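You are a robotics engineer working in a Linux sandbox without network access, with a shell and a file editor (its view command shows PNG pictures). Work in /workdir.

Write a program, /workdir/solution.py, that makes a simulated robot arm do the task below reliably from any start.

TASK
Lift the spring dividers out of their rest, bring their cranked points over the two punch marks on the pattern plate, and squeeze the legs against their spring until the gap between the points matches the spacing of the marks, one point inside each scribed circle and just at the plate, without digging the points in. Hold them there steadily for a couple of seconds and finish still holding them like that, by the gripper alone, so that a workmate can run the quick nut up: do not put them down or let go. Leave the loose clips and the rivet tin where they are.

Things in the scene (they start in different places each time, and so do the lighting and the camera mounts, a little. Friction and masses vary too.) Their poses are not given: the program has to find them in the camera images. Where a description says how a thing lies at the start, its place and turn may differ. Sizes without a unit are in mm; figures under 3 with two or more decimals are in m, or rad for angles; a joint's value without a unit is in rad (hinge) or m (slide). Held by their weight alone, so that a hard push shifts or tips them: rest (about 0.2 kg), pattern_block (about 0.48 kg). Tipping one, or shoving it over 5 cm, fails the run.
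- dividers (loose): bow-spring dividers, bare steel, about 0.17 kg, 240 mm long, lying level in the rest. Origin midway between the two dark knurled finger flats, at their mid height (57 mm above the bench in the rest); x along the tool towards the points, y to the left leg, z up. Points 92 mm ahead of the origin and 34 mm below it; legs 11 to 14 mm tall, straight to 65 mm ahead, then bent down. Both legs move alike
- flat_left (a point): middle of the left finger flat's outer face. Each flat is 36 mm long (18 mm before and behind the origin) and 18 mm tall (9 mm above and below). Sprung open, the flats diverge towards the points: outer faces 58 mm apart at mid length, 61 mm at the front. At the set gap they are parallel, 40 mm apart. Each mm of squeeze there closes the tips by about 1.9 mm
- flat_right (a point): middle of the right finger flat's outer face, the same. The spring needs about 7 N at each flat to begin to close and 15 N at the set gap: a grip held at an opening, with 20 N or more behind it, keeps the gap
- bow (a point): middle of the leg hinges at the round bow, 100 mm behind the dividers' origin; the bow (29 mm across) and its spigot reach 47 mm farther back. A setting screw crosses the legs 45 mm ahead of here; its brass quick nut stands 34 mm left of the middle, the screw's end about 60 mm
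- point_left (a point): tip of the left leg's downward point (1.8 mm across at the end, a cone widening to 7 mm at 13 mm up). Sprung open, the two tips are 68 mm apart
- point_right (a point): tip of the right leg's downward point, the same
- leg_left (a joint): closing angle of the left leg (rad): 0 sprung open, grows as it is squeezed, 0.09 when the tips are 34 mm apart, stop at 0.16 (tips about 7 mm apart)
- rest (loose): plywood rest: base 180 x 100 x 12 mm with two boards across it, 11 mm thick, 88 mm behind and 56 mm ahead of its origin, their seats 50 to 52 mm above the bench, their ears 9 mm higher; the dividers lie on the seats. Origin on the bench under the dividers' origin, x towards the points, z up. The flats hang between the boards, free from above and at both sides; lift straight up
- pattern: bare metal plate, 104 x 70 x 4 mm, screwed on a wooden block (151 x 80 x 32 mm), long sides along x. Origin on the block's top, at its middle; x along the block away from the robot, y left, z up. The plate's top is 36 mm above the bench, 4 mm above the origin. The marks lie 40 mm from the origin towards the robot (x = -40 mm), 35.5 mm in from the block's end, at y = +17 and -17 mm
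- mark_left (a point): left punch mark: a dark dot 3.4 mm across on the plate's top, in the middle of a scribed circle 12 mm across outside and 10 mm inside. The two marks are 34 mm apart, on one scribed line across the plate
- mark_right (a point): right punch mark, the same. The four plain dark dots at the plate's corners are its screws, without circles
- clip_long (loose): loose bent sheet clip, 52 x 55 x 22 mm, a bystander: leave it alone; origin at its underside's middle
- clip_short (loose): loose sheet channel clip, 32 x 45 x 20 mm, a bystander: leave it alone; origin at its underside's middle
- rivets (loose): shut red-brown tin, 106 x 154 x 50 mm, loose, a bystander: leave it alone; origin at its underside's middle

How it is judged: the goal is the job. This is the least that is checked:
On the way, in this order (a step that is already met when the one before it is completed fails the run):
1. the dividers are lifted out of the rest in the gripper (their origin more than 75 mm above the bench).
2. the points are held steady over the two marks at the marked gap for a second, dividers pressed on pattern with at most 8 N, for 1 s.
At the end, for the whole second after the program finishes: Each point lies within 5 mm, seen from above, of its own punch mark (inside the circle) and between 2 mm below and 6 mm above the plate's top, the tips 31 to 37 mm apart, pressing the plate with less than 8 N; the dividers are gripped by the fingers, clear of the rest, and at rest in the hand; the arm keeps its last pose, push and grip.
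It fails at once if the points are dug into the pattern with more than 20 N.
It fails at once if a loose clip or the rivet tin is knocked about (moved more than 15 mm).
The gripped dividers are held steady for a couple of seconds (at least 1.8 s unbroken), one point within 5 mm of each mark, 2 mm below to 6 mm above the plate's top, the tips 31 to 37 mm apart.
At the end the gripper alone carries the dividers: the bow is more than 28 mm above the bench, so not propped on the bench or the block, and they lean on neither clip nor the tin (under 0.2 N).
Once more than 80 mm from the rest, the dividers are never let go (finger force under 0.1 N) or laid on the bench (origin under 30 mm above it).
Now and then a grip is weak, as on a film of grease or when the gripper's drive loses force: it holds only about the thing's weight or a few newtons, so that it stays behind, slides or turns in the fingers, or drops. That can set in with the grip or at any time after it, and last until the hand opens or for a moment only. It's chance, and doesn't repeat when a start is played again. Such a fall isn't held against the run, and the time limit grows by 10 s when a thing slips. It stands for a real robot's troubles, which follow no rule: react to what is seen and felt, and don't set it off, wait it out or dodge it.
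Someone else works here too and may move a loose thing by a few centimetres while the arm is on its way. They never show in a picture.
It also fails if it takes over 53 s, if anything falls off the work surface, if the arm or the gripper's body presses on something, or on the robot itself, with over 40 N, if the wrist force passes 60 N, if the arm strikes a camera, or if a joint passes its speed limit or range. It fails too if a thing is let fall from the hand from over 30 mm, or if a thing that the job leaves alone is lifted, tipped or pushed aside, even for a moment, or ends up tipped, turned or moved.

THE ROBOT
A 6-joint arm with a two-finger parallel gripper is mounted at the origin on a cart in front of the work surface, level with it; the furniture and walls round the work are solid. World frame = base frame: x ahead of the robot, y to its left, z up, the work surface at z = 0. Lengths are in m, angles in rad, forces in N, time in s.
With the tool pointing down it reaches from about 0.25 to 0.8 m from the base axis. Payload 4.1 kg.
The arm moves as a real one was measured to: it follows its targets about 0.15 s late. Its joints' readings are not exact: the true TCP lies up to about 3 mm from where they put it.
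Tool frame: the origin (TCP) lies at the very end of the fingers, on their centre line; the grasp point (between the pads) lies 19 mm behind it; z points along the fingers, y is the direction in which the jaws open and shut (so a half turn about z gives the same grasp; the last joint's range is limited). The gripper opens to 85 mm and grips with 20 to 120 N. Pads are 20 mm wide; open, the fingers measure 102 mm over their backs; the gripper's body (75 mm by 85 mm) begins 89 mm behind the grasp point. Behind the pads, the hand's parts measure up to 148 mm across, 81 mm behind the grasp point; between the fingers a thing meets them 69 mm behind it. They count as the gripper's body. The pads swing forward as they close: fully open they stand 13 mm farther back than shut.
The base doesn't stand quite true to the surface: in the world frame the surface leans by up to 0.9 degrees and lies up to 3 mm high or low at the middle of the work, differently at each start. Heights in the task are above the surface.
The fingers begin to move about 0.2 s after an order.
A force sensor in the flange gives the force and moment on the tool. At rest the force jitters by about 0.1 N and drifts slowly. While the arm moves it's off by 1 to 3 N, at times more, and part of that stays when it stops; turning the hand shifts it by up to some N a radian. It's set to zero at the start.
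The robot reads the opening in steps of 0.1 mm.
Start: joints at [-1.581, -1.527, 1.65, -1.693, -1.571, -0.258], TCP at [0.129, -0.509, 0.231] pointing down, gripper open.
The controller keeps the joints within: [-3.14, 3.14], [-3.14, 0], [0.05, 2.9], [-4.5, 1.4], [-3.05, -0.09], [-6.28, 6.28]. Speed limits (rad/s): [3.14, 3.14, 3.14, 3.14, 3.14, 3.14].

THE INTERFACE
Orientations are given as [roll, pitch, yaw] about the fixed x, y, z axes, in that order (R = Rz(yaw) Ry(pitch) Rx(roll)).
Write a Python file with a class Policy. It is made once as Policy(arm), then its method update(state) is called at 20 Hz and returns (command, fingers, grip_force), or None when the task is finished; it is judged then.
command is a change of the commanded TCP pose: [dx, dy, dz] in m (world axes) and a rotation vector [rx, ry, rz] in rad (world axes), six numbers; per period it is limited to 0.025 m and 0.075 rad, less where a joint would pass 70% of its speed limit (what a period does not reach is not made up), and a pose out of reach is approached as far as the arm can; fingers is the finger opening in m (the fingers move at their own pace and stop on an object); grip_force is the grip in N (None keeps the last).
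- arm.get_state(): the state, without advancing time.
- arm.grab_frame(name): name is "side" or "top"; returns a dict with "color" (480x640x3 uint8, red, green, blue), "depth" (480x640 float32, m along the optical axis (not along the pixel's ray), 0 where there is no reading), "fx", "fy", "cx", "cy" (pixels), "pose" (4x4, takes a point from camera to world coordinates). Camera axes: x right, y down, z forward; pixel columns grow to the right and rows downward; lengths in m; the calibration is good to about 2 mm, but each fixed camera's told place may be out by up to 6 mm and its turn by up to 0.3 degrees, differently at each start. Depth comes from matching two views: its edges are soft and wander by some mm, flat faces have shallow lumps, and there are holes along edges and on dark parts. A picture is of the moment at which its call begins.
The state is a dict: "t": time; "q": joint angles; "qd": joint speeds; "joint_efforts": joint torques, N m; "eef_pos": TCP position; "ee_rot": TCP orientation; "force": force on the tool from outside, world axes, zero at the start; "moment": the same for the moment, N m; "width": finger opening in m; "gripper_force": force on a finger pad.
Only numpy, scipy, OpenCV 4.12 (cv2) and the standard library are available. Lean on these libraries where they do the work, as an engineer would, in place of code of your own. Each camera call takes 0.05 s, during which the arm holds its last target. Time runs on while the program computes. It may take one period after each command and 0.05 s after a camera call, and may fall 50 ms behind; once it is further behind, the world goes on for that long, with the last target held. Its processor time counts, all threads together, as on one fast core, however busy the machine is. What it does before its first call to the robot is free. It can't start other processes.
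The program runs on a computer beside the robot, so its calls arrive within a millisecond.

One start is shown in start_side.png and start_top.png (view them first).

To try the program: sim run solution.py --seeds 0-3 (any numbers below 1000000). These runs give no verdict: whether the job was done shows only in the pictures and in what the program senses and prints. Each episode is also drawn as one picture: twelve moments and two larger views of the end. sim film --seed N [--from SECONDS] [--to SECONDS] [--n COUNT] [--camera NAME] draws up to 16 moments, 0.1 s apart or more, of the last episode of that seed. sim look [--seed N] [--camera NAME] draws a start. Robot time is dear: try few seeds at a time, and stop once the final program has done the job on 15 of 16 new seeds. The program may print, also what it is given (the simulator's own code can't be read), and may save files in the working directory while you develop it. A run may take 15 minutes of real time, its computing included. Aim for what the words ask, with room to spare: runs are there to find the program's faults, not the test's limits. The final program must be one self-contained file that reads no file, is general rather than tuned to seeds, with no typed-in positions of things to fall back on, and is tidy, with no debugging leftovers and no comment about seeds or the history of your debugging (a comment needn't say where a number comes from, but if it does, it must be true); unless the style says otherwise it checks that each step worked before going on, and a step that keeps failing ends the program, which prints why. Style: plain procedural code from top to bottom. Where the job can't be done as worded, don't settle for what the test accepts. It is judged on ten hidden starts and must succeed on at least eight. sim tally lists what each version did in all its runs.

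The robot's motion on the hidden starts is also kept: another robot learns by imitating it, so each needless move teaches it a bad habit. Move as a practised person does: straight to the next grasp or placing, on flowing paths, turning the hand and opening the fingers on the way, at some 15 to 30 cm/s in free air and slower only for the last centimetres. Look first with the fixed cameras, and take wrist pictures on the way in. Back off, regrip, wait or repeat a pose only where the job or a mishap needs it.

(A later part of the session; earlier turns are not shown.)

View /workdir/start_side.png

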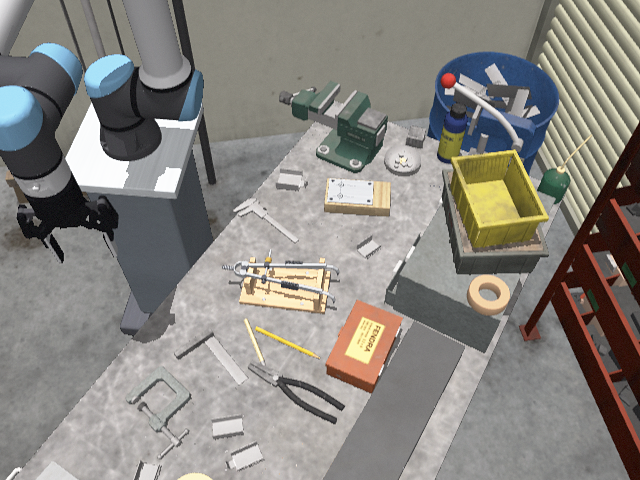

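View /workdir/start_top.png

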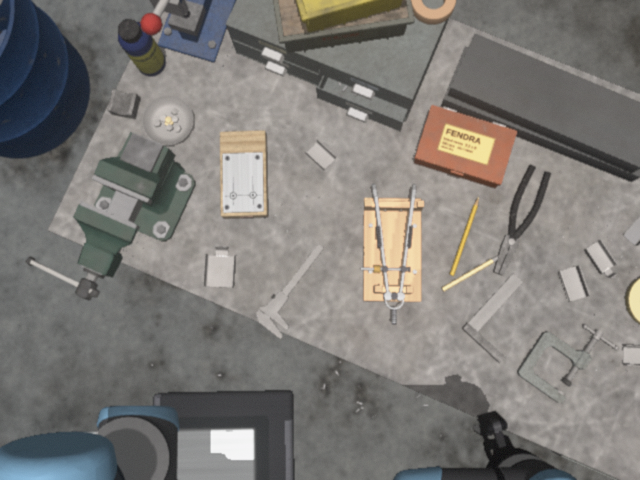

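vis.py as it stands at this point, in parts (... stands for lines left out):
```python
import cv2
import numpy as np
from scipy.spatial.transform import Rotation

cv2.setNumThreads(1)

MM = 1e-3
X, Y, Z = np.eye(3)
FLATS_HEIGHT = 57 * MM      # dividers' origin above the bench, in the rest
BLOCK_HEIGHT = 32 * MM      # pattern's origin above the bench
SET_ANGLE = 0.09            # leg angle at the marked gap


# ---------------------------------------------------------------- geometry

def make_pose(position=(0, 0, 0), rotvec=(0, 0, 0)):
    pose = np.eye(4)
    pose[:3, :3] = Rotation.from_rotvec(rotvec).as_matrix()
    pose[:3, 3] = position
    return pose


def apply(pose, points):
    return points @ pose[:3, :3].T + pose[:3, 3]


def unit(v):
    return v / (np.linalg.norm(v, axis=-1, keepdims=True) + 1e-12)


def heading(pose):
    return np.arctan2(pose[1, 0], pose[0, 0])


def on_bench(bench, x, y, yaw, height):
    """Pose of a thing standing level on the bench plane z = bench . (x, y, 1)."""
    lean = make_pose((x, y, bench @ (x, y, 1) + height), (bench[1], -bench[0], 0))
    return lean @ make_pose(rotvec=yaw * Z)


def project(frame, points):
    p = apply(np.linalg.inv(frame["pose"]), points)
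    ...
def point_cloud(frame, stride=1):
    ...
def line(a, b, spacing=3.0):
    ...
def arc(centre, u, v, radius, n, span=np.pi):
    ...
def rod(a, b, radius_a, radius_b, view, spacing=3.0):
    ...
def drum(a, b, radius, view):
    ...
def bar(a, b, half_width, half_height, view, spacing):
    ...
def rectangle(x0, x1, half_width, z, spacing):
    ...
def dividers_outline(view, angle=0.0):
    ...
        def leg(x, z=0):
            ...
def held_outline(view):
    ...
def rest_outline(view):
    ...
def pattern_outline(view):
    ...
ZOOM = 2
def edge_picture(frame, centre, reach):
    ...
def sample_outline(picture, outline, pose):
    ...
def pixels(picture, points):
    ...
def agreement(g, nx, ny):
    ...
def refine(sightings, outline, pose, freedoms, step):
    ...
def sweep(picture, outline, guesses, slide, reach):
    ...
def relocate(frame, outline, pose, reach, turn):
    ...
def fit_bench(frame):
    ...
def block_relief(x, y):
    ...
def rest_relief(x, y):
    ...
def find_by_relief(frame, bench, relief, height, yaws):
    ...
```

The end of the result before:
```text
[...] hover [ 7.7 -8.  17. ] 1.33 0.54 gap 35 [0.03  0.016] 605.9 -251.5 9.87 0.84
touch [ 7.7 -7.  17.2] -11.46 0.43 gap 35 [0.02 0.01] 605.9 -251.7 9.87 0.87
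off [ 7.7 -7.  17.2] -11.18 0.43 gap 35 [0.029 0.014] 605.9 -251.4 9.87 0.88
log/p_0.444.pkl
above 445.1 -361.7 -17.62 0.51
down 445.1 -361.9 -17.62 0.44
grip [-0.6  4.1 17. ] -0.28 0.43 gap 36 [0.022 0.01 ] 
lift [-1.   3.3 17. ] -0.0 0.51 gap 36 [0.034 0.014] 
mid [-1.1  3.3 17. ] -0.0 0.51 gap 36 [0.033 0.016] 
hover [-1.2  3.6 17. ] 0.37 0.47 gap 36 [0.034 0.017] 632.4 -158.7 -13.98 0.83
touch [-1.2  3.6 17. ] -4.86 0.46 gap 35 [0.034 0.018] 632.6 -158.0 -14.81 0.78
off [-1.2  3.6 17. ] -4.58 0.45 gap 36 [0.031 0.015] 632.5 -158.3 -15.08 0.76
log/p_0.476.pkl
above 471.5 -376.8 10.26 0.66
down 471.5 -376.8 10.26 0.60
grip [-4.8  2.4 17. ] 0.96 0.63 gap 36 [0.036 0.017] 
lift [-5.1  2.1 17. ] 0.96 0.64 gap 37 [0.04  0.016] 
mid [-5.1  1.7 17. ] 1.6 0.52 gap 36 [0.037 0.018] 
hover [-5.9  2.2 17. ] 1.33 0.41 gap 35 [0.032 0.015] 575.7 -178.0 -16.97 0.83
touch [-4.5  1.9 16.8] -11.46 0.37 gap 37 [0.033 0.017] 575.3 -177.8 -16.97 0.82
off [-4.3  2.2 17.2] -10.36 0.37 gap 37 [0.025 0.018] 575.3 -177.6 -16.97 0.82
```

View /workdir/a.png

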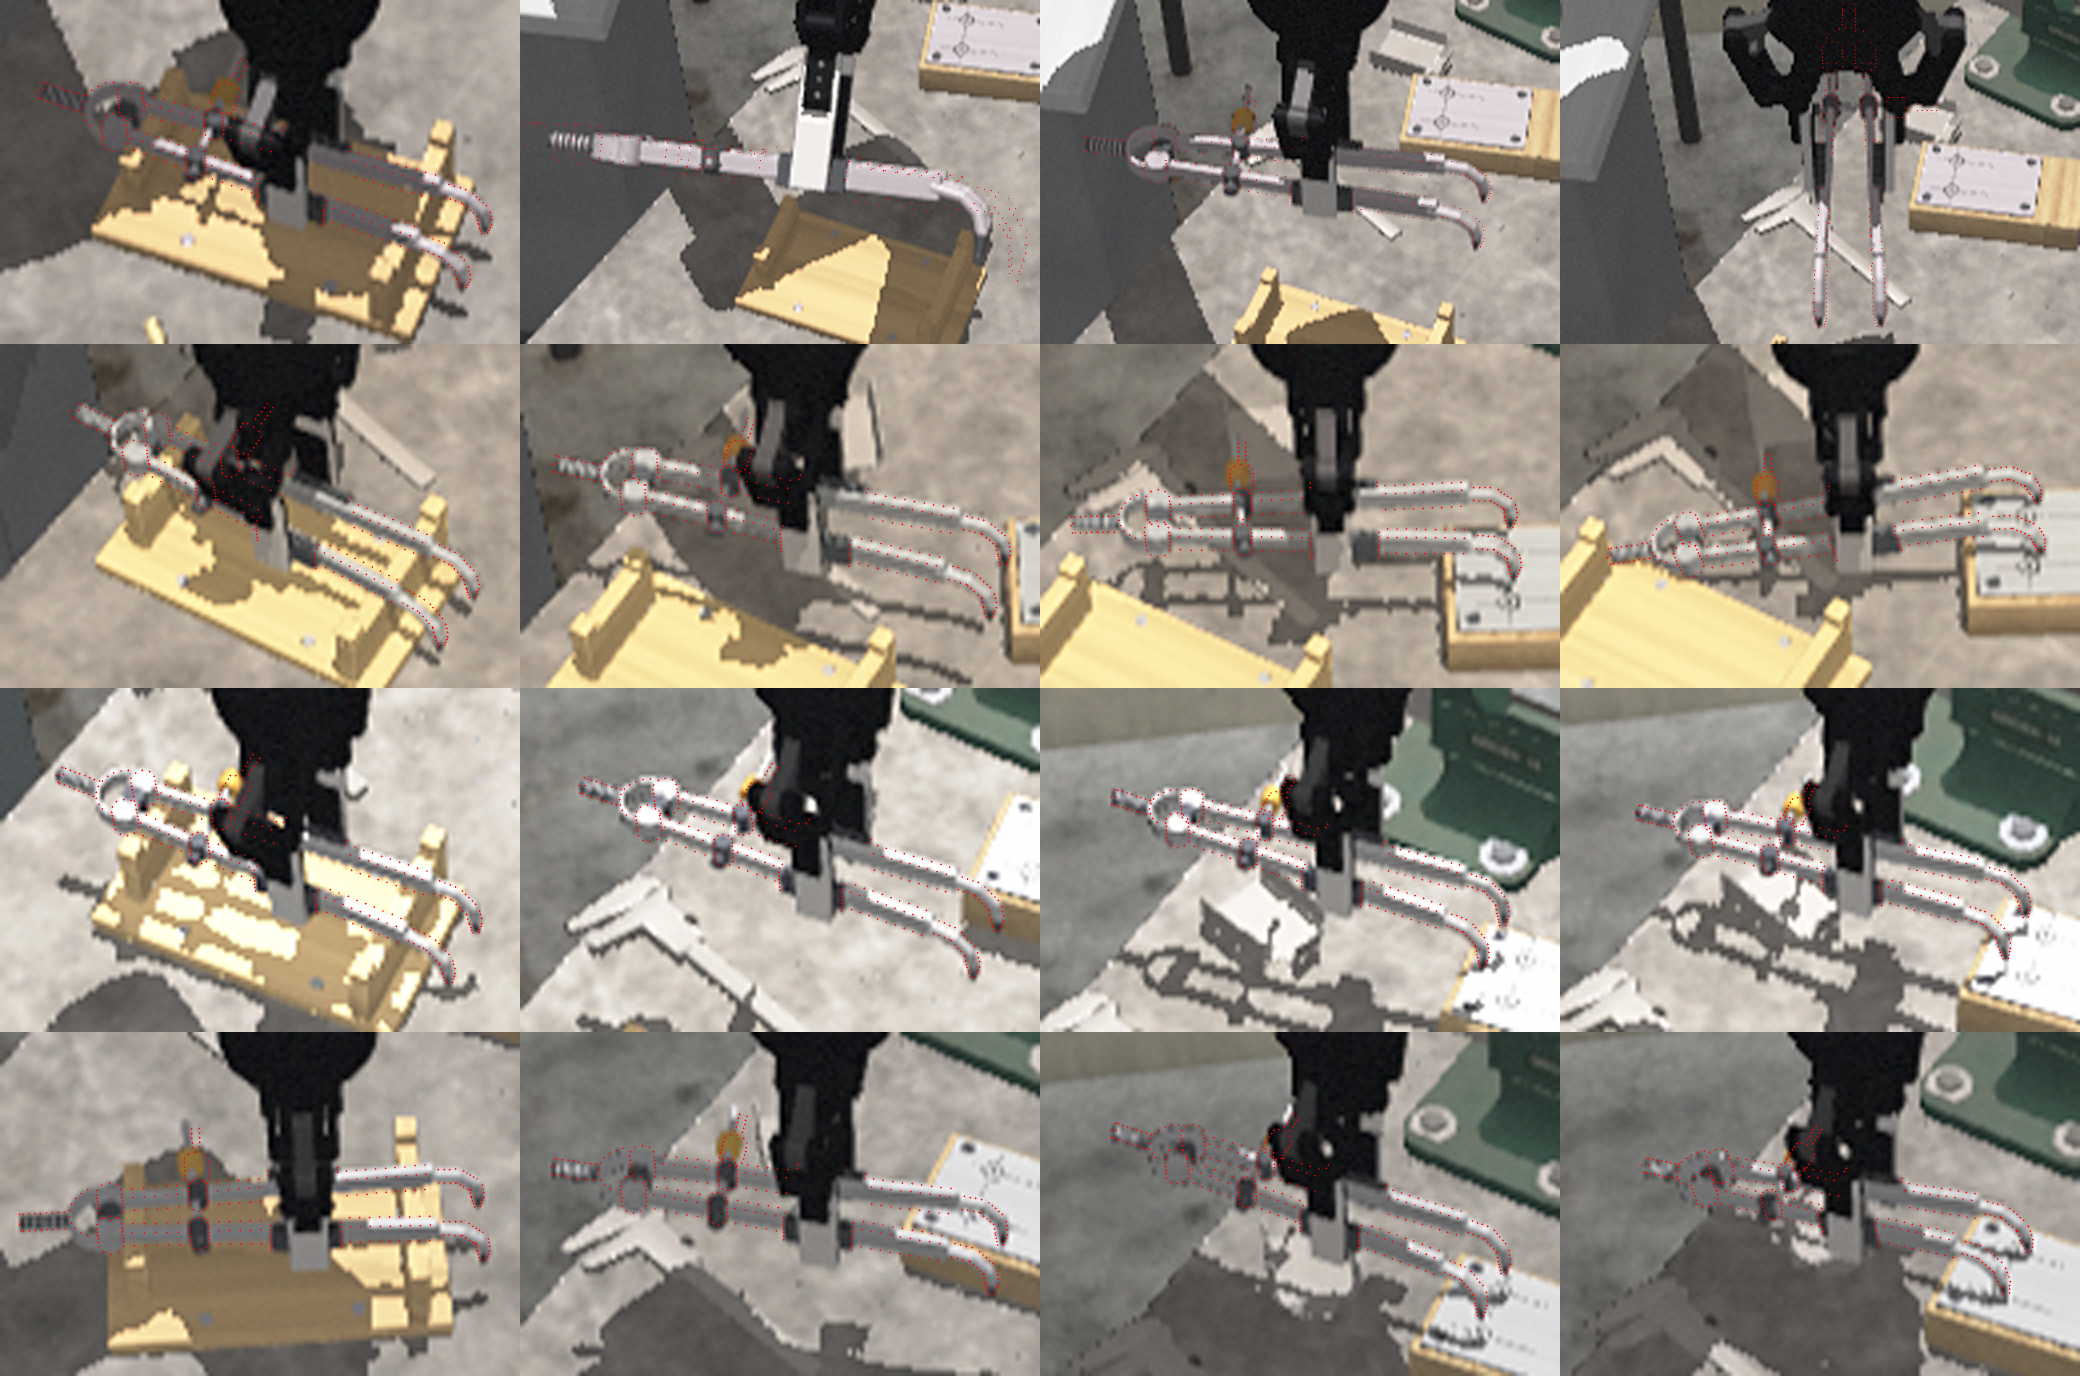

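```bash
cd /workdir; python3 - <<'E'
import pickle,glob,numpy as np
for fn in sorted(glob.glob('log/p_*')):
    L=pickle.load(open(fn,'rb'))
    S=[s for s,r in L['st'] if s['t']>10.8 and s['eef_pos'][2]>.035][:140]
    print(fn,' '.join('%.1f'%s['force'][2] for s in S))
E
cat > act.py <<'E'


def survey(robot):
    """Finds the bench, the dividers and the pattern, and brings the two cameras into agreement."""
    frames = {name: robot.arm.grab_frame(name) for name in ("top", "side")}
    benches = {name: fit_bench(frame) for name, frame in frames.items()}
    seen = {"top": [], "side": []}
    for what, relief, outline, height in (("dividers", rest_relief, dividers_outline, FLATS_HEIGHT),
                                          ("pattern", block_relief, pattern_outline, BLOCK_HEIGHT)):
        pose = find_by_relief(frames["top"], benches["top"], relief, height, np.arange(-1.5, 1.55, 0.1))
        for name, turn in (("top", 0.15), ("side", 0.03)):
            guess = on_bench(benches[name], *pose[:2, 3], heading(pose), height)
            pose, score = relocate(frames[name], outline, guess, 22 * MM, turn)
            if score < GOOD_FIT:
                raise Failure(f"the {name} camera does not show the {what}")
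            seen[name].append(pose)

    # Each camera is some mm out. Use their mean; in height, the base is a better guide than they are.
    middles = {name: np.mean([pose[:2, 3] for pose in poses], 0) for name, poses in seen.items()}
    middle = np.mean(list(middles.values()), 0)
    bench = np.mean(list(benches.values()), 0)
    bench[2] -= 0.7 * bench @ (*middle, 1)
    robot.camera_fix = {name: on_bench(bench, *middle, 0, 0) @ np.linalg.inv(on_bench(benches[name], *middles[name], 0, 0))
                        for name in frames}
    dividers, pattern = (robot.camera_fix["side"] @ pose for pose in seen["side"])
    return SimpleNamespace(bench=bench, dividers=dividers, rest=dividers, pattern=pattern)


# ---------------------------------------------------------------- moving and sensing

def hand_pose(state):
    """The TCP, with x forward and z up when the fingers point down."""
    pose = make_pose(state["eef_pos"])
    pose[:3, :3] = Rotation.from_euler("xyz", state["ee_rot"]).as_matrix() * (1, -1, -1)
    return pose


def turn_between(a, b):
    return Rotation.from_matrix(b[:3, :3] @ a[:3, :3].T).as_rotvec()


def limited(v, size):
    return v * min(1.0, size / (np.linalg.norm(v) + 1e-12))


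def shifted(pose, offset, turn=(0, 0, 0)):
    """A pose moved, and turned about its own origin, in world axes."""
    moved = make_pose(pose[:3, 3] + offset, turn)
    moved[:3, :3] = moved[:3, :3] @ pose[:3, :3]
    return moved


def height_of(scene, point):
    return point[2] - scene.bench @ (point[0], point[1], 1)


def take_picture(robot, name="side"):
    """A frame and the hand's pose at that moment."""
    state = robot.arm.get_state()
    frame = robot.arm.grab_frame(name)
    robot.picture_time = state["t"]
    return {**frame, "pose": robot.camera_fix[name] @ frame["pose"]}, hand_pose(state)


def picture_due(robot):
    return robot.state["t"] - robot.picture_time > PICTURE_INTERVAL


def tick(robot):
    """One control period: sends the arm towards robot.plan and reads the new state."""
    move = limited(robot.plan[:3, 3] - robot.sent[:3, 3], 0.024)
    turn = limited(turn_between(robot.sent, robot.plan), 0.07)
    robot.sent = shifted(robot.sent, move, turn)
    robot.sent_time = robot.arm.get_state()["t"]
    robot.state = yield np.r_[move, turn], robot.opening, GRIP_FORCE
    robot.lift_forces.append(robot.state["force"][2])
    if robot.state["t"] > TIME_LIMIT:
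        raise Failure("out of time")


def pause(robot, seconds):
    robot.velocity[:] = 0
    for _ in range(round(seconds / PERIOD)):
        yield from tick(robot)


def pursue(velocity, error, top_speed, braking, dt):
    """Next velocity towards a target: bounded speed and acceleration, easing in at the end."""
    ease = braking * 0.1
    speed = min(top_speed, np.sqrt(2 * braking * np.linalg.norm(error) + ease ** 2) - ease)
    return velocity + limited(unit(error) * speed - velocity, 1.3 * braking * dt)


def steer(robot, scene, goal, funnel, travel_height=TRAVEL_HEIGHT):
    """One period along an arch to the goal: up clear of things, across, and down within `funnel`.

    Returns the distance left.
    """
    dt = np.clip(robot.arm.get_state()["t"] - robot.sent_time, PERIOD, 2 * PERIOD)
    error = goal[:3, 3] - robot.plan[:3, 3]
    turn = turn_between(robot.plan, goal)
    across = np.linalg.norm(error[:2]) + 0.05 * np.linalg.norm(turn)
    height = height_of(scene, robot.plan[:3, 3])
    arch = max(0.0, travel_height - height_of(scene, goal[:3, 3])) * np.clip((across - 2 * MM) / funnel, 0, 1)
    arch = max(arch, min(-error[2], arch + 0.5 * (across - funnel)))
    freedom = max(np.clip((height - travel_height + 0.04) / 0.025, 0, 1), 0.15 * (across < 10 * MM))
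    v = robot.velocity
    v[:2] = pursue(v[:2], error[:2], TOP_SPEED * freedom, 0.7, dt)
    v[2:3] = pursue(v[2:3], error[2:] + arch, 0.2, 0.7, dt)
    v[3:] = pursue(v[3:], turn, 1.2 * freedom, 3.5, dt)
    robot.plan = shifted(robot.plan, v[:3] * dt, v[3:] * dt)
    yield from tick(robot)
    return np.linalg.norm(goal[:3, 3] - robot.plan[:3, 3]) + 0.05 * np.linalg.norm(turn)


def grip_state(robot):
    """'empty' with nothing between the pads, 'weak' if the spring forces them apart, else 'firm'."""
    if robot.state["width"] > robot.opening + 1.5 * MM:
        return "weak"
    return "firm" if robot.state["gripper_force"] > 3 else "empty"


# ---------------------------------------------------------------- keeping track of things

def follow(frame, outline, pose, least_score):
    """The pose of a thing that someone may have moved; the old pose if it cannot be made out."""
    found, score = relocate(frame, outline, pose, 55 * MM, 0.18)
    return found if score > least_score else pose


def slide_along_sight(frame, pose, axis, change):
    """Moves a pose along the camera's line of sight, which leaves its picture as it is."""
    sight = pose[:3, 3] - frame["pose"][:3, 3]
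    return shifted(pose, sight * change / (sight @ axis))


def track_in_hand(frame, hand, grip):
    """Updates grip.pose, the dividers in the hand as the side camera sees them.

    The pads fix their roll and yaw. A small sideways change is the camera's error and is taken
    up; a large one cannot be real, and means that they slid up or down the pads.
    """
    pose = hand @ grip.pose
    picture = edge_picture(frame, apply(pose, -0.025 * X), 0.16)
    found, score = refine([(picture, np.eye(4))], held_outline, pose, [0, 1, 4], 0.8 * MM)
    if score < 0.8 * grip.score:
        guesses = [pose @ make_pose(rotvec=a * Y) for a in np.arange(-0.6, 0.61, 0.04)]
        guess = sweep(picture, held_outline, guesses, hand[:3, :2].T, 25 * MM)[0]
        found, score = max((found, score), refine([(picture, np.eye(4))], held_outline, guess, [0, 1, 4], 1.2 * MM),
                           key=lambda fit: fit[1])
    grip.seen = score > POOR_FIT
    if not grip.seen:
        return
    sideways = (found - pose)[:3, 3] @ hand[:3, 1]
    if grip.looks and abs(sideways) > 2.5 * MM:
        found = slide_along_sight(frame, found, hand[:3, 1], -sideways)
    grip.pose, grip.score, grip.looks = np.linalg.inv(hand) @ found, score, grip.looks + 1
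    grip.gap_scores = grip.gap_scores + gap_scores(picture, found)


def gap_scores(picture, pose):
    """How well the picture agrees with each of the tip gaps in GAPS."""
    scores = []
    for gap in GAPS:
        angle = SET_ANGLE + (MARK_GAP - gap) / (2 * LEG_LENGTH)
        points, normals = sample_outline(picture, lambda view: dividers_outline(view, angle), pose)
        uv = pixels(picture, apply(pose, points))[None]
        scores.append(agreement(cv2.remap(picture["gradient"], uv, None, cv2.INTER_LINEAR), *normals.T).mean())
    return np.array(scores)


def pitch_of(pose):
    return -np.arcsin(pose[2, 0])


def hand_over_marks(scene, grip, clearance):
    """The hand pose that puts the points `clearance` above the marks, the dividers near level."""
    lean = np.clip(pitch_of(grip.pose), -0.06, 0.06)
    tool = scene.pattern @ make_pose(MARKS + clearance * Z, lean * Y) @ make_pose(-POINTS)
    return tool @ np.linalg.inv(grip.pose)


def points_off_marks(scene, hand, grip):
    """From midway between the marks to midway between the points, in the pattern's axes."""
    return apply(np.linalg.inv(scene.pattern) @ hand @ grip.pose, POINTS) - MARKS


# ---------------------------------------------------------------- the steps of the job

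def reach_for_flats(robot, scene):
    robot.opening = OPEN
    left = np.inf
    while left > 3 * MM:
        if picture_due(robot):
            scene.dividers = scene.rest = follow(take_picture(robot)[0], dividers_outline, scene.dividers, GOOD_FIT)
        left = yield from steer(robot, scene, scene.dividers @ make_pose(-GRIP_DEPTH * Z), 20 * MM)
    robot.plan = scene.dividers @ make_pose(-GRIP_DEPTH * Z)


def squeeze(robot, scene):
    """Closes to the set gap. The pads swing forward as they close, so the hand rises to match."""
    start = robot.plan
    robot.opening = 63 * MM
    yield from pause(robot, 0.15)
    for share in np.linspace(0, 1, 9)[1:]:
        robot.opening = 63 * MM + share * (SET_OPENING - 63 * MM)
        robot.plan = start @ make_pose(share * PAD_SWING * Z)
        yield from tick(robot)
    for _ in range(8):
        if grip_state(robot) != "weak":
            break
        yield from tick(robot)
    frame, hand = take_picture(robot)
    depth = (np.linalg.inv(robot.plan) @ scene.dividers)[2, 3]
    grip = SimpleNamespace(pose=make_pose(depth * Z), score=np.inf, looks=0, seen=False, gap_scores=0)
    track_in_hand(frame, hand, grip)
    return grip


def carry_to_marks(robot, scene, grip):
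    left = np.inf
    while left > 1.5 * MM:
        if grip_state(robot) != "firm":
            return grip_state(robot)
        if picture_due(robot):
            frame, hand = take_picture(robot)
            track_in_hand(frame, hand, grip)
            scene.pattern = follow(frame, pattern_outline, scene.pattern, GOOD_FIT)
        left = yield from steer(robot, scene, hand_over_marks(scene, grip, HOVER), 50 * MM)
    return "firm"


def touch_plate(robot):
    """Creeps down until the points are felt on the plate; returns the hand's pose at first touch."""
    robot.velocity[:] = 0
    forces, heights = robot.lift_forces, []
    for n in range(round((HOVER + 6 * MM) / CREEP)):
        robot.plan = shifted(robot.plan, -CREEP * Z)
        yield from tick(robot)
        heights.append(robot.state["eef_pos"][2])
        if n > 4 and np.mean(forces[-2:]) - np.median(forces[-9:-3]) > TOUCH_FORCE:
            robot.plan = shifted(robot.plan, (heights[-1] - 0.5 * MM - robot.plan[2, 3]) * Z)
            return True
    return False


def do_job(robot):
    scene = survey(robot)
    yield from reach_for_flats(robot, scene)
    grip = yield from squeeze(robot, scene)
    print((yield from carry_to_marks(robot, scene, grip)))
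    print("touch", (yield from touch_plate(robot)))
    for i in range(8):
        yield from pause(robot, 0.25)
        frame, hand = take_picture(robot)
        track_in_hand(frame, hand, grip)
        scene.pattern = follow(frame, pattern_outline, scene.pattern, GOOD_FIT)
        print(round(robot.state["t"], 2), (points_off_marks(scene, hand, grip) / MM).round(1), (grip.pose[:3, 3] / MM).round(1), round(np.degrees(pitch_of(grip.pose)), 1), round(grip.score, 2))
    print((grip.gap_scores / grip.looks).round(3))


def run(arm):
    state = yield
    robot = SimpleNamespace(arm=arm, state=state, plan=hand_pose(state), sent=hand_pose(state), sent_time=state["t"],
                            velocity=np.zeros(6), opening=OPEN, picture_time=state["t"], lift_forces=[])
    try:
        yield from do_job(robot)
    except Failure as reason:
        print("Stopped:", reason)


class Policy:
    def __init__(self, arm):
        self.steps = run(arm)
        next(self.steps)

    def update(self, state):
        try:
            return self.steps.send(state)
        except StopIteration:
            return None
E
python3 - <<'E'
v=open('/workdir/vis.py').read()
v=v.replace("import cv2\n","from types import SimpleNamespace\n\nimport cv2\n",1).replace("# leg angle at the marked gap\n",'''# leg angle at the marked gap
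MARK_GAP = 34 * MM
LEG_LENGTH = 192 * MM
POINTS = np.array([92, 0, -34]) * MM
MARKS = np.array([-40, 0, 4]) * MM
GAPS = MARK_GAP + np.array([-3, 0, 3]) * MM
PERIOD = 0.05
TIME_LIMIT = 60
OPEN = 85 * MM
SET_OPENING = 38.9 * MM
GRIP_FORCE = 60
GRIP_DEPTH = 22 * MM
PAD_SWING = 4 * MM
TRAVEL_HEIGHT = 95 * MM
TOP_SPEED = 0.27
HOVER = 5 * MM
CREEP = 0.5 * MM
TOUCH_FORCE = 0.9
PICTURE_INTERVAL = 0.32
GOOD_FIT = 0.33
POOR_FIT = 0.25


class Failure(Exception):
    pass
''')
open('/workdir/solution.py','w').write(v+open('/workdir/act.py').read())
E
cat > hook.py <<'E'

import pickle as _pk, os as _os, time as _tm
_P=Policy
class _Arm:
    def __init__(s,arm,log): s.a=arm;s.log=log
    def get_state(s): return s.a.get_state()
    def grab_frame(s,n):
        st=s.a.get_state();f=s.a.grab_frame(n)
        s.log['fr'].append((n,st,f));return f
class Policy:
    def __init__(s,arm):
        s.log={'fr':[],'st':[]};s.arm=arm;s.p=_P(_Arm(arm,s.log))
    def update(s,st):
        t0=_tm.process_time()
        r=s.p.update(st) if 'inject' not in globals() else inject(s,st)
        s.log['st'].append((st,r,_tm.process_time()-t0))
        if r is None:
            s.log['fr'].append(('top',st,s.arm.grab_frame('top')))
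            fr=s.log['fr'];keep=fr if len(fr)<60 else [f for i,f in enumerate(fr) if f[0]=='top' or i<2 or i%2 or i>len(fr)-4][:66]
            s.log['fr']=[(n,q,{k:v for k,v in f.items() if k!='depth' or i<2}) for i,(n,q,f) in enumerate(keep)]
            name='r_%.4f'%fr[0][2]['pose'][0,3];print(name)
            _pk.dump(s.log,open('/workdir/log/%s.pkl'%name,'wb'))
        return r
E
cat solution.py hook.py > dbg.py; sim run dbg.py --seeds 1-3
```

```text
log/p_0.398.pkl -1.1 -1.0 -1.2 -1.3 -1.2 -1.2 -1.7 -1.2 -1.2 -1.5 -1.5 -1.2 -1.3 -1.3 -1.0 -1.2 -1.3 -1.4 -1.3 -1.5 -1.1 -1.1 -1.2 -1.5 -1.2 -1.5 -1.4 -1.4 -1.1 -0.8 -1.1 -0.9 -0.7 -0.9 -0.7 -0.6 -0.5 -0.4 -0.8 -0.8 -0.8 -0.9 -0.5 -0.9 -0.8 -1.0 -0.8 -0.3 0.0 0.5 0.7 1.2 1.4 1.5 1.5 1.4 1.2 0.8 1.4 1.1 0.7 0.9 0.9 1.1 1.1 1.1 1.0 1.3 1.5 1.0 1.2 1.2 1.0 0.6 0.9 0.9 1.1 1.0 1.0 0.9 1.3 1.0 1.1 1.0 1.0 1.3 0.9 0.9 0.7 0.7 1.1 0.9 1.0 0.8 0.8 0.8 0.7 0.6 0.6 0.6 1.0 0.7 0.9 0.8 1.0 1.1 1.0 1.0 0.8 1.0 0.9 0.9 1.0 0.9 0.9 0.9 1.1 1.1 1.4 1.1 1.0 1.0 1.1 1.2 1.2 0.9 1.0 0.8 0.8 0.9 0.5 0.9 1.1 0.7 -1.6 -1.3 -1.0 -1.7 -1.8 -1.8
log/p_0.444.pkl -1.7 -1.4 -1.7 -1.7 -1.4 -1.5 -1.6 -1.2 -1.1 -1.0 -1.4 -1.2 -1.3 -1.4 -1.1 -1.4 -1.4 -1.2 -1.1 -0.9 -1.2 -1.3 -1.0 -0.8 -1.2 -1.1 -1.4 -1.2 -1.4 -1.5 -1.3 -1.1 -1.3 -1.3 -1.2 -1.4 -0.9 -1.0 -1.1 -1.2 -1.0 -0.9 -0.9 -1.0 -1.2 -1.2 -1.1 -1.4 -1.4 -0.9 -1.1 -1.0 -1.2 -1.1 -1.0 -1.4 -1.3 -1.2 -1.3 -0.9 -0.4 0.1 0.1 0.3 0.4 0.6 1.1 0.9 0.7 0.4 0.4 1.0 1.0 1.1 0.7 1.0 1.0 0.9 1.0 0.8 0.6 0.7 0.7 1.0 1.1 0.9 1.0 0.8 0.9 1.1 0.9 1.1 1.2 1.4 0.9 1.2 1.2 1.0 1.1 1.2 1.1 1.1 1.2 1.1 1.1 1.1 1.2 1.2 1.1 1.0 1.1 1.3 0.9 1.1 1.1 0.8 0.6 -0.3 -0.8 -1.1 -1.1 -1.5 -1.7 -1.6 -1.8 -1.8 -1.8 -2.0 -1.7 -1.8 -2.1 -1.9 -1.9 -2.0 -1.9 -1.9 -1.8 -1.8 -1.9 -2.1
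log/p_0.476.pkl -1.5 -1.2 -1.5 -1.8 -1.5 -1.6 -1.9 -1.7 -1.7 -1.5 -1.7 -1.3 -1.7 -1.9 -1.4 -1.4 -1.1 -1.6 -1.3 -1.2 -1.3 -1.5 -1.7 -1.5 -1.7 -1.6 -1.4 -1.3 -1.4 -1.5 -1.4 -1.2 -1.1 -1.1 -1.0 -1.1 -1.1 -1.4 -1.0 -1.1 -1.2 -1.1 -1.2 -1.3 -1.1 -1.5 -1.2 -0.9 -1.1 -1.7 -1.0 -1.2 -0.9 -1.2 -1.2 -1.2 -1.1 -0.7 -0.2 0.3 0.4 0.7 0.8 0.8 0.6 1.1 0.6 0.7 1.0 0.8 0.9 0.6 0.7 0.7 0.7 0.7 0.4 0.6 0.6 0.5 0.6 0.5 0.2 0.4 0.9 0.8 0.5 0.7 0.9 0.5 0.7 0.5 0.6 0.5 0.2 0.7 0.4 0.6 0.3 0.2 0.6 0.3 0.5 0.6 0.4 0.7 0.4 0.2 0.5 0.4 0.8 0.4 0.4 0.3 0.5 0.6 0.5 0.4 0.4 0.5 0.4 0.5 0.4 0.5 0.6 0.7 0.6 0.5 0.4 0.4 0.2 0.5 0.4 0.3 -0.1 -0.2 -0.3 0.1 -0.0 0.2
seed 1: ran (8.8 s, 0.4 s of it while the program computed)
  peaks (forces smoothed over 0.04 s; joint_speed as a share of its limit): {'wrist_N': 9.28, 'joint_speed': 0.26}
  printed:
    firm
    touch True
    5.3 [0.7 0.2 0.9] [ 1.2 -0.1 18. ] -1.1 0.54
    5.6 [0.7 0.2 0.9] [ 1.2 -0.1 18. ] -1.1 0.54
    5.9 [0.6 0.2 0.6] [ 1.2 -0.1 18. ] -0.9 0.54
    6.2 [0.7 0.2 0.9] [ 1.2 -0.1 18. ] -1.1 0.54
    6.5 [0.7 0.2 0.9] [ 1.2 -0.1 18. ] -1.1 0.54
    6.8 [0.6 0.2 0.6] [ 1.2 -0.1 18. ] -0.9 0.54
    7.1 [0.6 0.2 0.6] [ 1.2 -0.1 18. ] -0.9 0.54
    7.4 [0.7 0.2 0.9] [ 1.2 -0.1 18. ] -1.1 0.54
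    [0.491 0.526 0.483]
    r_0.3095
seed 2: ran (9.17 s, 0.32 s of it while the program computed)
  peaks (forces smoothed over 0.04 s; joint_speed as a share of its limit): {'wrist_N': 10.53, 'joint_speed': 0.25}; upsets: ['pattern_block was moved 19 mm at 4.0 s']
  printed:
    firm
    touch True
    5.67 [0.2 0.2 2.2] [-1.7  3.8 18. ] -2.2 0.43
    5.97 [0.1 0.2 1.9] [-1.7  3.8 18. ] -2.0 0.43
    6.27 [ 0.4 -0.1  1.9] [-1.4  3.5 18.1] -2.0 0.43
    6.57 [0.1 0.2 1.9] [-1.7  3.8 18. ] -2.0 0.43
    6.87 [0.1 0.2 1.9] [-1.7  3.8 18. ] -2.0 0.43
    7.17 [0.2 0.2 2.2] [-1.7  3.8 18. ] -2.2 0.43
    7.47 [0.2 0.2 2.2] [-1.7  3.8 18. ] -2.2 0.43
    7.77 [0.1 0.2 1.9] [-1.7  3.8 18. ] -2.0 0.43
    [0.435 0.444 0.399]
    r_0.2752
seed 3: ran (9.42 s, 0.32 s of it while the program computed)
  peaks (forces smoothed over 0.04 s; joint_speed as a share of its limit): {'wrist_N': 8.86, 'joint_speed': 0.27}; upsets: ['pattern_block was moved 25 mm at 1.8 s']
  printed:
    firm
    touch True
    5.92 [ 0.5 -0.7 -0.2] [ 0.  -7.1 18. ] 0.1 0.4
    6.22 [ 0.6 -0.6  0.2] [ 0.  -7.1 18. ] -0.0 0.38
    6.52 [ 0.6 -0.6  0.2] [ 0.  -7.1 18. ] -0.0 0.39
    6.82 [ 0.5 -0.6 -0.1] [ 0.  -7.1 18. ] 0.1 0.4
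    7.12 [ 0.6 -1.   0.2] [ 0.  -7.4 18. ] -0.0 0.39
    7.42 [ 0.6 -0.6  0.2] [ 0.  -7.1 18. ] -0.0 0.39
    7.72 [ 0.6 -0.6  0.2] [ 0.  -7.1 18. ] -0.0 0.4
    8.02 [ 0.6 -0.6  0.2] [ 0.  -7.1 18. ] -0.0 0.39
    [0.377 0.404 0.38 ]
    r_0.2736
seed 1 drawn, picture: /workdir/pics/film_14_1.png
seed 2 drawn, picture: /workdir/pics/film_14_2.png
seed 3 drawn, picture: /workdir/pics/film_14_3.png
3 run
```

```bash
cd /workdir; cat > tr.py <<'E'
import pickle,sys,numpy as np
L=pickle.load(open('log/%s.pkl'%sys.argv[1],'rb'));a,b=map(float,sys.argv[2:4]);p=None
for s,r,c in L['st']:
    v=0 if p is None else np.linalg.norm(s['eef_pos']-p['eef_pos'])/(s['t']-p['t']);p=s
    if a<=s['t']<=b: print('%.2f'%s['t'],(s['eef_pos']*1e3).round(1),'v%.2f'%v,'qd%.2f'%s['qd'][0],'yaw%.2f'%s['ee_rot'][2],s['force'].round(1),round(s['width']*1e3,1),round(s['gripper_force'],1),'c%d'%(c*1e3))
E
cat > fin.py <<'E'
import pickle,sys,numpy as np,cv2
from vis import *
ims=[]
for n in sys.argv[1:]:
    L=pickle.load(open('log/%s.pkl'%n,'rb'));r=[]
    for k in('side','top'):
        _,s,f=[x for x in L['fr'] if x[0]==k][-1]
        R=Rotation.from_euler('xyz',s['ee_rot']).as_matrix();c=project(f,s['eef_pos']+R@[.085,0,.015]).astype(int)
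        r.append(cv2.resize(f['color'][c[1]-24:c[1]+24,c[0]-30:c[0]+30,::-1],None,fx=8,fy=8,interpolation=cv2.INTER_CUBIC))
    ims.append(np.hstack(r))
if len(ims)%2:ims.append(ims[0]*0)
cv2.imwrite('a.png',np.vstack([np.hstack(ims[i:i+2]) for i in range(0,len(ims),2)]))
E
python3 tr.py r_0.2752 0 6.3; python3 fin.py r_0.3095 r_0.2752 r_0.2736
```

View /workdir/a.png

```text
0.00 [ 128.8 -508.9  231.2] v0.00 qd0.00 yaw-1.32 [0. 0. 0.] 85.4 0.0 c521
0.47 [ 128.9 -508.9  231.2] v0.00 qd0.01 yaw-1.32 [-0.4 -0.5 -0.1] 85.4 0.0 c93
0.57 [ 133.  -507.   231.1] v0.05 qd0.12 yaw-1.30 [-1.3 -0.3  0.2] 85.4 0.0 c1
0.62 [ 137.9 -504.8  231.1] v0.11 qd0.27 yaw-1.28 [-2.3 -0.4 -0.3] 85.4 0.0 c1
0.67 [ 146.1 -501.2  231. ] v0.18 qd0.36 yaw-1.23 [-0.8  0.6 -0.3] 85.0 0.0 c1
0.72 [ 156.  -496.8  231.1] v0.22 qd0.42 yaw-1.18 [-0.3 -0.3  0.6] 85.0 0.0 c2
0.77 [ 167.  -491.8  231.1] v0.24 qd0.45 yaw-1.12 [-0.4 -1.2 -0.7] 85.0 0.0 c2
0.82 [ 178.5 -486.6  231.1] v0.25 qd0.48 yaw-1.06 [-0.   0.1  1.6] 85.0 0.0 c71
0.92 [ 200.3 -476.6  231.2] v0.24 qd0.36 yaw-0.95 [-0.3 -0.7  0.5] 85.0 0.0 c1
0.97 [ 210.4 -472.1  230.5] v0.22 qd0.49 yaw-0.91 [-2.3 -0.3  2.4] 85.0 0.0 c1
1.02 [ 223.3 -466.4  228.4] v0.29 qd0.57 yaw-0.86 [-0.1  0.1  1.6] 85.0 0.0 c1
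1.07 [ 237.  -460.2  225. ] v0.31 qd0.57 yaw-0.80 [ 0.  -0.2  1.5] 85.0 0.0 c1
1.12 [ 250.3 -454.1  220.3] v0.31 qd0.55 yaw-0.73 [0.6 0.6 1.1] 85.0 0.0 c1
1.17 [ 263.1 -448.2  214.9] v0.30 qd0.54 yaw-0.67 [-0.6  0.2  0.8] 85.0 0.0 c71
1.27 [ 285.8 -437.4  203.6] v0.28 qd0.38 yaw-0.55 [-1.4  0.7 -0.2] 85.0 0.0 c1
1.32 [ 295.7 -433.1  198.4] v0.24 qd0.48 yaw-0.51 [-2.5 -1.1  0.8] 85.0 0.0 c1
1.37 [ 308.4 -427.6  191.3] v0.31 qd0.58 yaw-0.46 [-1.3  0.1 -0.8] 85.0 0.0 c2
1.42 [ 322.3 -421.2  183.3] v0.34 qd0.58 yaw-0.42 [ 0.9  0.1 -2.4] 85.0 0.0 c2
1.47 [ 335.8 -415.   175.3] v0.34 qd0.56 yaw-0.39 [ 0.5  1.5 -1.2] 85.0 0.0 c1
1.52 [ 348.8 -409.   167.6] v0.33 qd0.54 yaw-0.36 [ 1.   1.8 -0.7] 85.0 0.0 c100
1.62 [ 371.6 -398.1  153.9] v0.29 qd0.37 yaw-0.33 [ 0.3  1.8 -1. ] 85.0 0.0 c2
1.67 [ 381.4 -393.8  148.1] v0.24 qd0.45 yaw-0.32 [-2.3  1.1  0.6] 85.0 0.0 c2
1.72 [ 393.  -388.7  140.7] v0.29 qd0.48 yaw-0.32 [ 0.2  0.8 -0.6] 85.0 0.0 c1
1.77 [ 404.2 -383.4  132.8] v0.29 qd0.42 yaw-0.31 [ 1.   1.1 -0.7] 85.0 0.0 c2
1.82 [ 413.6 -378.9  125.3] v0.26 qd0.34 yaw-0.31 [ 1.1  2.5 -0.9] 85.0 0.0 c2
1.87 [ 421.3 -375.3  118.2] v0.22 qd0.28 yaw-0.31 [0.7 1.2 0.3] 85.0 0.0 c98
1.97 [ 431.8 -370.1  104.4] v0.18 qd0.15 yaw-0.31 [0.1 2.2 0.4] 85.0 0.0 c2
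2.02 [ 435.8 -368.7   97.4] v0.16 qd0.15 yaw-0.31 [-0.8  1.9  1.9] 85.0 0.0 c2
2.07 [ 439.3 -367.3   88. ] v0.20 qd0.12 yaw-0.31 [ 0.9  1.1 -0.2] 85.0 0.0 c1
2.12 [ 441.7 -366.    78.3] v0.20 qd0.08 yaw-0.31 [ 0.3  2.  -0.5] 85.0 0.0 c1
2.17 [ 443.4 -365.2   69.3] v0.18 qd0.05 yaw-0.31 [-0.1  1.6  0.1] 85.0 0.0 c2
2.22 [ 444.4 -364.6   61.4] v0.16 qd0.03 yaw-0.31 [ 0.1  2.1 -0.5] 85.0 0.0 c101
2.32 [ 445.3 -364.    49.6] v0.12 qd0.01 yaw-0.31 [-0.1  1.5 -0.2] 85.0 0.0 c3
2.37 [ 445.6 -364.1   45.5] v0.08 qd0.00 yaw-0.31 [-0.1  1.7  0.6] 85.0 0.0 c1
2.42 [ 445.7 -364.2   41.5] v0.08 qd-0.00 yaw-0.31 [-0.6  1.7  0.1] 85.0 0.0 c1
2.47 [ 445.7 -364.2   38.3] v0.06 qd-0.00 yaw-0.31 [-0.1  1.2 -0.5] 85.0 0.0 c1
2.52 [ 445.7 -364.2   36. ] v0.05 qd-0.00 yaw-0.31 [-0.1  1.4 -0.4] 85.0 0.0 c2
2.57 [ 445.7 -364.2   34.6] v0.03 qd-0.00 yaw-0.31 [0.  1.3 0.2] 85.0 0.0 c0
2.62 [ 445.7 -364.2   34. ] v0.01 qd-0.00 yaw-0.31 [-0.   1.5 -0.1] 79.0 0.0 c0
2.67 [ 445.8 -364.3   33.8] v0.00 qd-0.00 yaw-0.31 [-0.1  1.3  0. ] 71.7 0.0 c1
2.72 [ 445.8 -364.4   34.1] v0.01 qd0.00 yaw-0.31 [0.2 1.7 0.1] 64.3 0.0 c1
2.77 [ 445.8 -364.4   34.4] v0.01 qd-0.00 yaw-0.31 [0.  1.1 0.4] 60.3 2.5 c1
2.82 [ 446.  -364.6   35.1] v0.01 qd0.00 yaw-0.31 [0.5 1.1 0.9] 57.2 7.4 c1
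2.87 [ 446.1 -364.6   35.7] v0.01 qd-0.00 yaw-0.31 [0.4 1.4 1.8] 54.2 8.6 c1
2.92 [ 446.1 -364.7   36.3] v0.01 qd-0.00 yaw-0.31 [1.1 1.7 2.1] 51.4 9.7 c1
2.97 [ 446.2 -364.7   36.8] v0.01 qd-0.00 yaw-0.31 [0.8 1.5 2.4] 48.3 10.8 c1
3.02 [ 446.2 -364.7   37.2] v0.01 qd0.00 yaw-0.31 [1.1 1.6 3.6] 45.3 12.6 c0
3.07 [ 446.3 -364.8   37.6] v0.01 qd0.00 yaw-0.31 [1.  1.9 6.7] 42.3 14.4 c1
3.12 [ 446.4 -364.9   37.9] v0.01 qd0.00 yaw-0.31 [ 1.   2.4 10.2] 39.4 16.1 c105
3.22 [ 446.4 -364.8   38. ] v0.00 qd-0.00 yaw-0.31 [2.2 0.6 6.3] 39.3 15.4 c3
3.27 [ 445.8 -364.3   39.1] v0.03 qd-0.00 yaw-0.31 [-0.4  1.3 -3.8] 39.2 14.8 c1
3.32 [ 445.5 -364.1   42.8] v0.07 qd-0.00 yaw-0.31 [ 0.2  1.  -2.9] 39.2 14.8 c1
3.37 [ 445.6 -364.1   48.5] v0.12 qd0.00 yaw-0.31 [-0.1  1.  -2.6] 39.2 14.8 c1
3.42 [ 445.7 -363.8   55.6] v0.14 qd0.02 yaw-0.30 [-0.1  0.7 -2.2] 39.2 14.8 c3
3.47 [ 446.1 -362.4   63. ] v0.15 qd0.06 yaw-0.30 [-1.   0.4 -1.4] 39.2 14.8 c68
3.57 [ 447.5 -355.9   75.6] v0.14 qd0.10 yaw-0.28 [-0.2  0.2 -1. ] 39.2 14.8 c1
3.62 [ 448.4 -349.5   80.2] v0.16 qd0.25 yaw-0.27 [-1.6 -2.3 -2. ] 39.2 14.8 c3
3.67 [ 450.4 -338.8   85.1] v0.24 qd0.34 yaw-0.27 [-0.4 -1.1 -0.5] 39.2 14.8 c2
3.72 [ 452.8 -326.4   89. ] v0.26 qd0.37 yaw-0.26 [-0.4 -0.1 -0.6] 39.2 14.8 c2
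3.77 [ 455.2 -313.4   91.7] v0.27 qd0.39 yaw-0.26 [-1.   1.9 -1.2] 39.2 14.8 c2
3.82 [ 457.5 -300.3   93.6] v0.27 qd0.40 yaw-0.26 [-0.4  1.6 -0.6] 39.2 14.8 c98
3.92 [ 461.7 -276.1   95.4] v0.25 qd0.30 yaw-0.25 [-0.3  1.7 -1. ] 39.2 14.8 c2
3.97 [ 463.6 -265.1   95.9] v0.22 qd0.42 yaw-0.25 [-0.1 -0.6 -1.7] 39.2 14.8 c2
4.02 [ 466.  -251.1   96.1] v0.28 qd0.49 yaw-0.25 [ 0.   1.  -2.6] 39.2 14.8 c3
4.07 [ 468.6 -236.2   96.2] v0.30 qd0.50 yaw-0.25 [ 1.3  1.  -2.4] 39.2 14.8 c3
4.12 [ 471.  -221.8   96.4] v0.29 qd0.49 yaw-0.25 [-0.8  0.8 -1. ] 39.2 14.8 c3
4.17 [ 473.4 -207.9   96.4] v0.28 qd0.48 yaw-0.25 [-2.2  2.1 -1.3] 39.2 14.8 c107
4.27 [ 477.3 -184.3   96.5] v0.24 qd0.34 yaw-0.25 [-0.2  1.9 -1.5] 39.2 14.8 c1
4.32 [ 480.3 -175.1   96. ] v0.19 qd0.43 yaw-0.25 [-1.   1.  -0.8] 39.2 14.8 c3
4.37 [ 484.9 -165.3   94.5] v0.22 qd0.42 yaw-0.25 [-1.  2. -1.] 39.2 14.8 c2
4.42 [ 489.4 -156.8   91.8] v0.20 qd0.35 yaw-0.25 [-0.9  1.6 -0.9] 39.2 14.8 c2
4.47 [ 493.1 -150.    88. ] v0.17 qd0.28 yaw-0.25 [-0.4  2.8 -0.9] 39.2 14.8 c1
4.52 [ 496.1 -144.6   83.6] v0.15 qd0.22 yaw-0.25 [-0.7  2.  -0.2] 39.2 14.8 c103
4.62 [ 500.  -137.5   75.1] v0.12 qd0.11 yaw-0.25 [ 0.1  1.5 -0.9] 39.2 14.8 c2
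4.67 [ 501.5 -135.7   71.4] v0.09 qd0.08 yaw-0.25 [ 0.3  1.8 -0.2] 39.2 14.8 c2
4.72 [ 502.6 -134.5   67.2] v0.09 qd0.05 yaw-0.25 [ 0.6  1.4 -1. ] 39.2 14.8 c2
4.77 [ 503.2 -133.7   63.7] v0.07 qd0.03 yaw-0.25 [ 0.3  1.9 -1.9] 39.2 14.8 c1
4.82 [ 503.6 -133.3   61.3] v0.05 qd0.02 yaw-0.25 [ 0.4  2.1 -1.7] 39.2 14.8 c1
4.87 [ 503.8 -133.1   59.5] v0.04 qd0.01 yaw-0.25 [ 0.   1.5 -1.5] 39.2 14.8 c1
4.92 [ 504.  -133.    58.3] v0.02 qd0.00 yaw-0.25 [-0.   1.3 -1.5] 39.2 14.8 c2
4.97 [ 504.1 -132.9   57.5] v0.02 qd0.00 yaw-0.25 [-0.2  1.3 -1.2] 39.2 14.8 c2
5.02 [ 504.1 -132.9   56.8] v0.01 qd0.00 yaw-0.25 [-0.3  2.  -1.6] 39.2 14.8 c0
5.07 [ 504.1 -132.9   56.2] v0.01 qd0.00 yaw-0.25 [-0.4  1.3 -1.5] 39.2 14.8 c2
5.12 [ 504.2 -132.9   55.7] v0.01 qd0.00 yaw-0.25 [-0.2  1.2 -1.4] 39.2 14.8 c1
5.17 [ 504.2 -132.9   55.2] v0.01 qd-0.00 yaw-0.25 [-0.1  1.2 -1.4] 39.2 14.8 c1
5.22 [ 504.2 -132.9   54.7] v0.01 qd0.00 yaw-0.25 [-0.5  1.4 -1.4] 39.2 14.8 c1
5.27 [ 504.2 -132.9   54.2] v0.01 qd-0.00 yaw-0.25 [ 0.   1.3 -1.2] 39.2 14.8 c2
5.32 [ 504.2 -132.9   53.7] v0.01 qd0.00 yaw-0.25 [-0.   1.8 -1.1] 39.2 14.8 c1
5.37 [ 504.2 -132.9   53.2] v0.01 qd0.00 yaw-0.25 [-0.6  1.8 -0.6] 39.2 14.8 c2
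5.42 [ 504.2 -132.9   52.7] v0.01 qd-0.00 yaw-0.25 [-0.9  1.9  0.2] 39.2 14.8 c0
5.47 [ 504.3 -132.9   52.3] v0.01 qd0.00 yaw-0.25 [-0.5  1.6  0.4] 39.2 14.8 c1
5.52 [ 504.2 -132.9   52. ] v0.01 qd-0.00 yaw-0.25 [-0.7  1.7  0.6] 39.2 14.8 c2
5.57 [ 504.3 -132.9   52.1] v0.00 qd-0.00 yaw-0.25 [-0.5  1.6  0.5] 39.2 14.8 c1
5.62 [ 504.3 -132.9   52.1] v0.00 qd-0.00 yaw-0.25 [-0.7  1.6  0.6] 39.2 14.8 c1
5.67 [ 504.3 -132.9   52.2] v0.00 qd-0.00 yaw-0.25 [-0.5  1.4  0.3] 39.2 14.8 c81
5.77 [ 504.3 -132.9   52.2] v0.00 qd-0.00 yaw-0.25 [-0.5  1.4  0.5] 39.2 14.8 c1
5.82 [ 504.3 -132.9   52.2] v0.00 qd0.00 yaw-0.25 [-0.4  1.6  0.3] 39.2 14.8 c1
5.87 [ 504.3 -132.9   52.2] v0.00 qd-0.00 yaw-0.25 [-0.5  1.6  0.4] 39.2 14.8 c1
5.92 [ 504.3 -132.9   52.2] v0.00 qd-0.00 yaw-0.25 [-0.5  1.7  0.5] 39.2 14.8 c1
5.97 [ 504.3 -132.9   52.2] v0.00 qd0.00 yaw-0.25 [-0.5  1.4  0.4] 39.2 14.8 c87
6.07 [ 504.3 -132.9   52.2] v0.00 qd-0.00 yaw-0.25 [-0.4  1.7  0.5] 39.2 14.8 c1
6.12 [ 504.3 -132.9   52.2] v0.00 qd0.00 yaw-0.25 [-0.6  1.6  0.3] 39.2 14.8 c1
6.17 [ 504.3 -132.9   52.2] v0.00 qd-0.00 yaw-0.25 [-0.4  1.6  0.4] 39.2 14.8 c1
6.22 [ 504.3 -132.9   52.2] v0.00 qd0.00 yaw-0.25 [-0.4  1.4  0.4] 39.2 14.8 c0
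6.27 [ 504.3 -132.9   52.2] v0.00 qd-0.00 yaw-0.25 [-0.3  1.6  0.5] 39.2 14.8 c77
```

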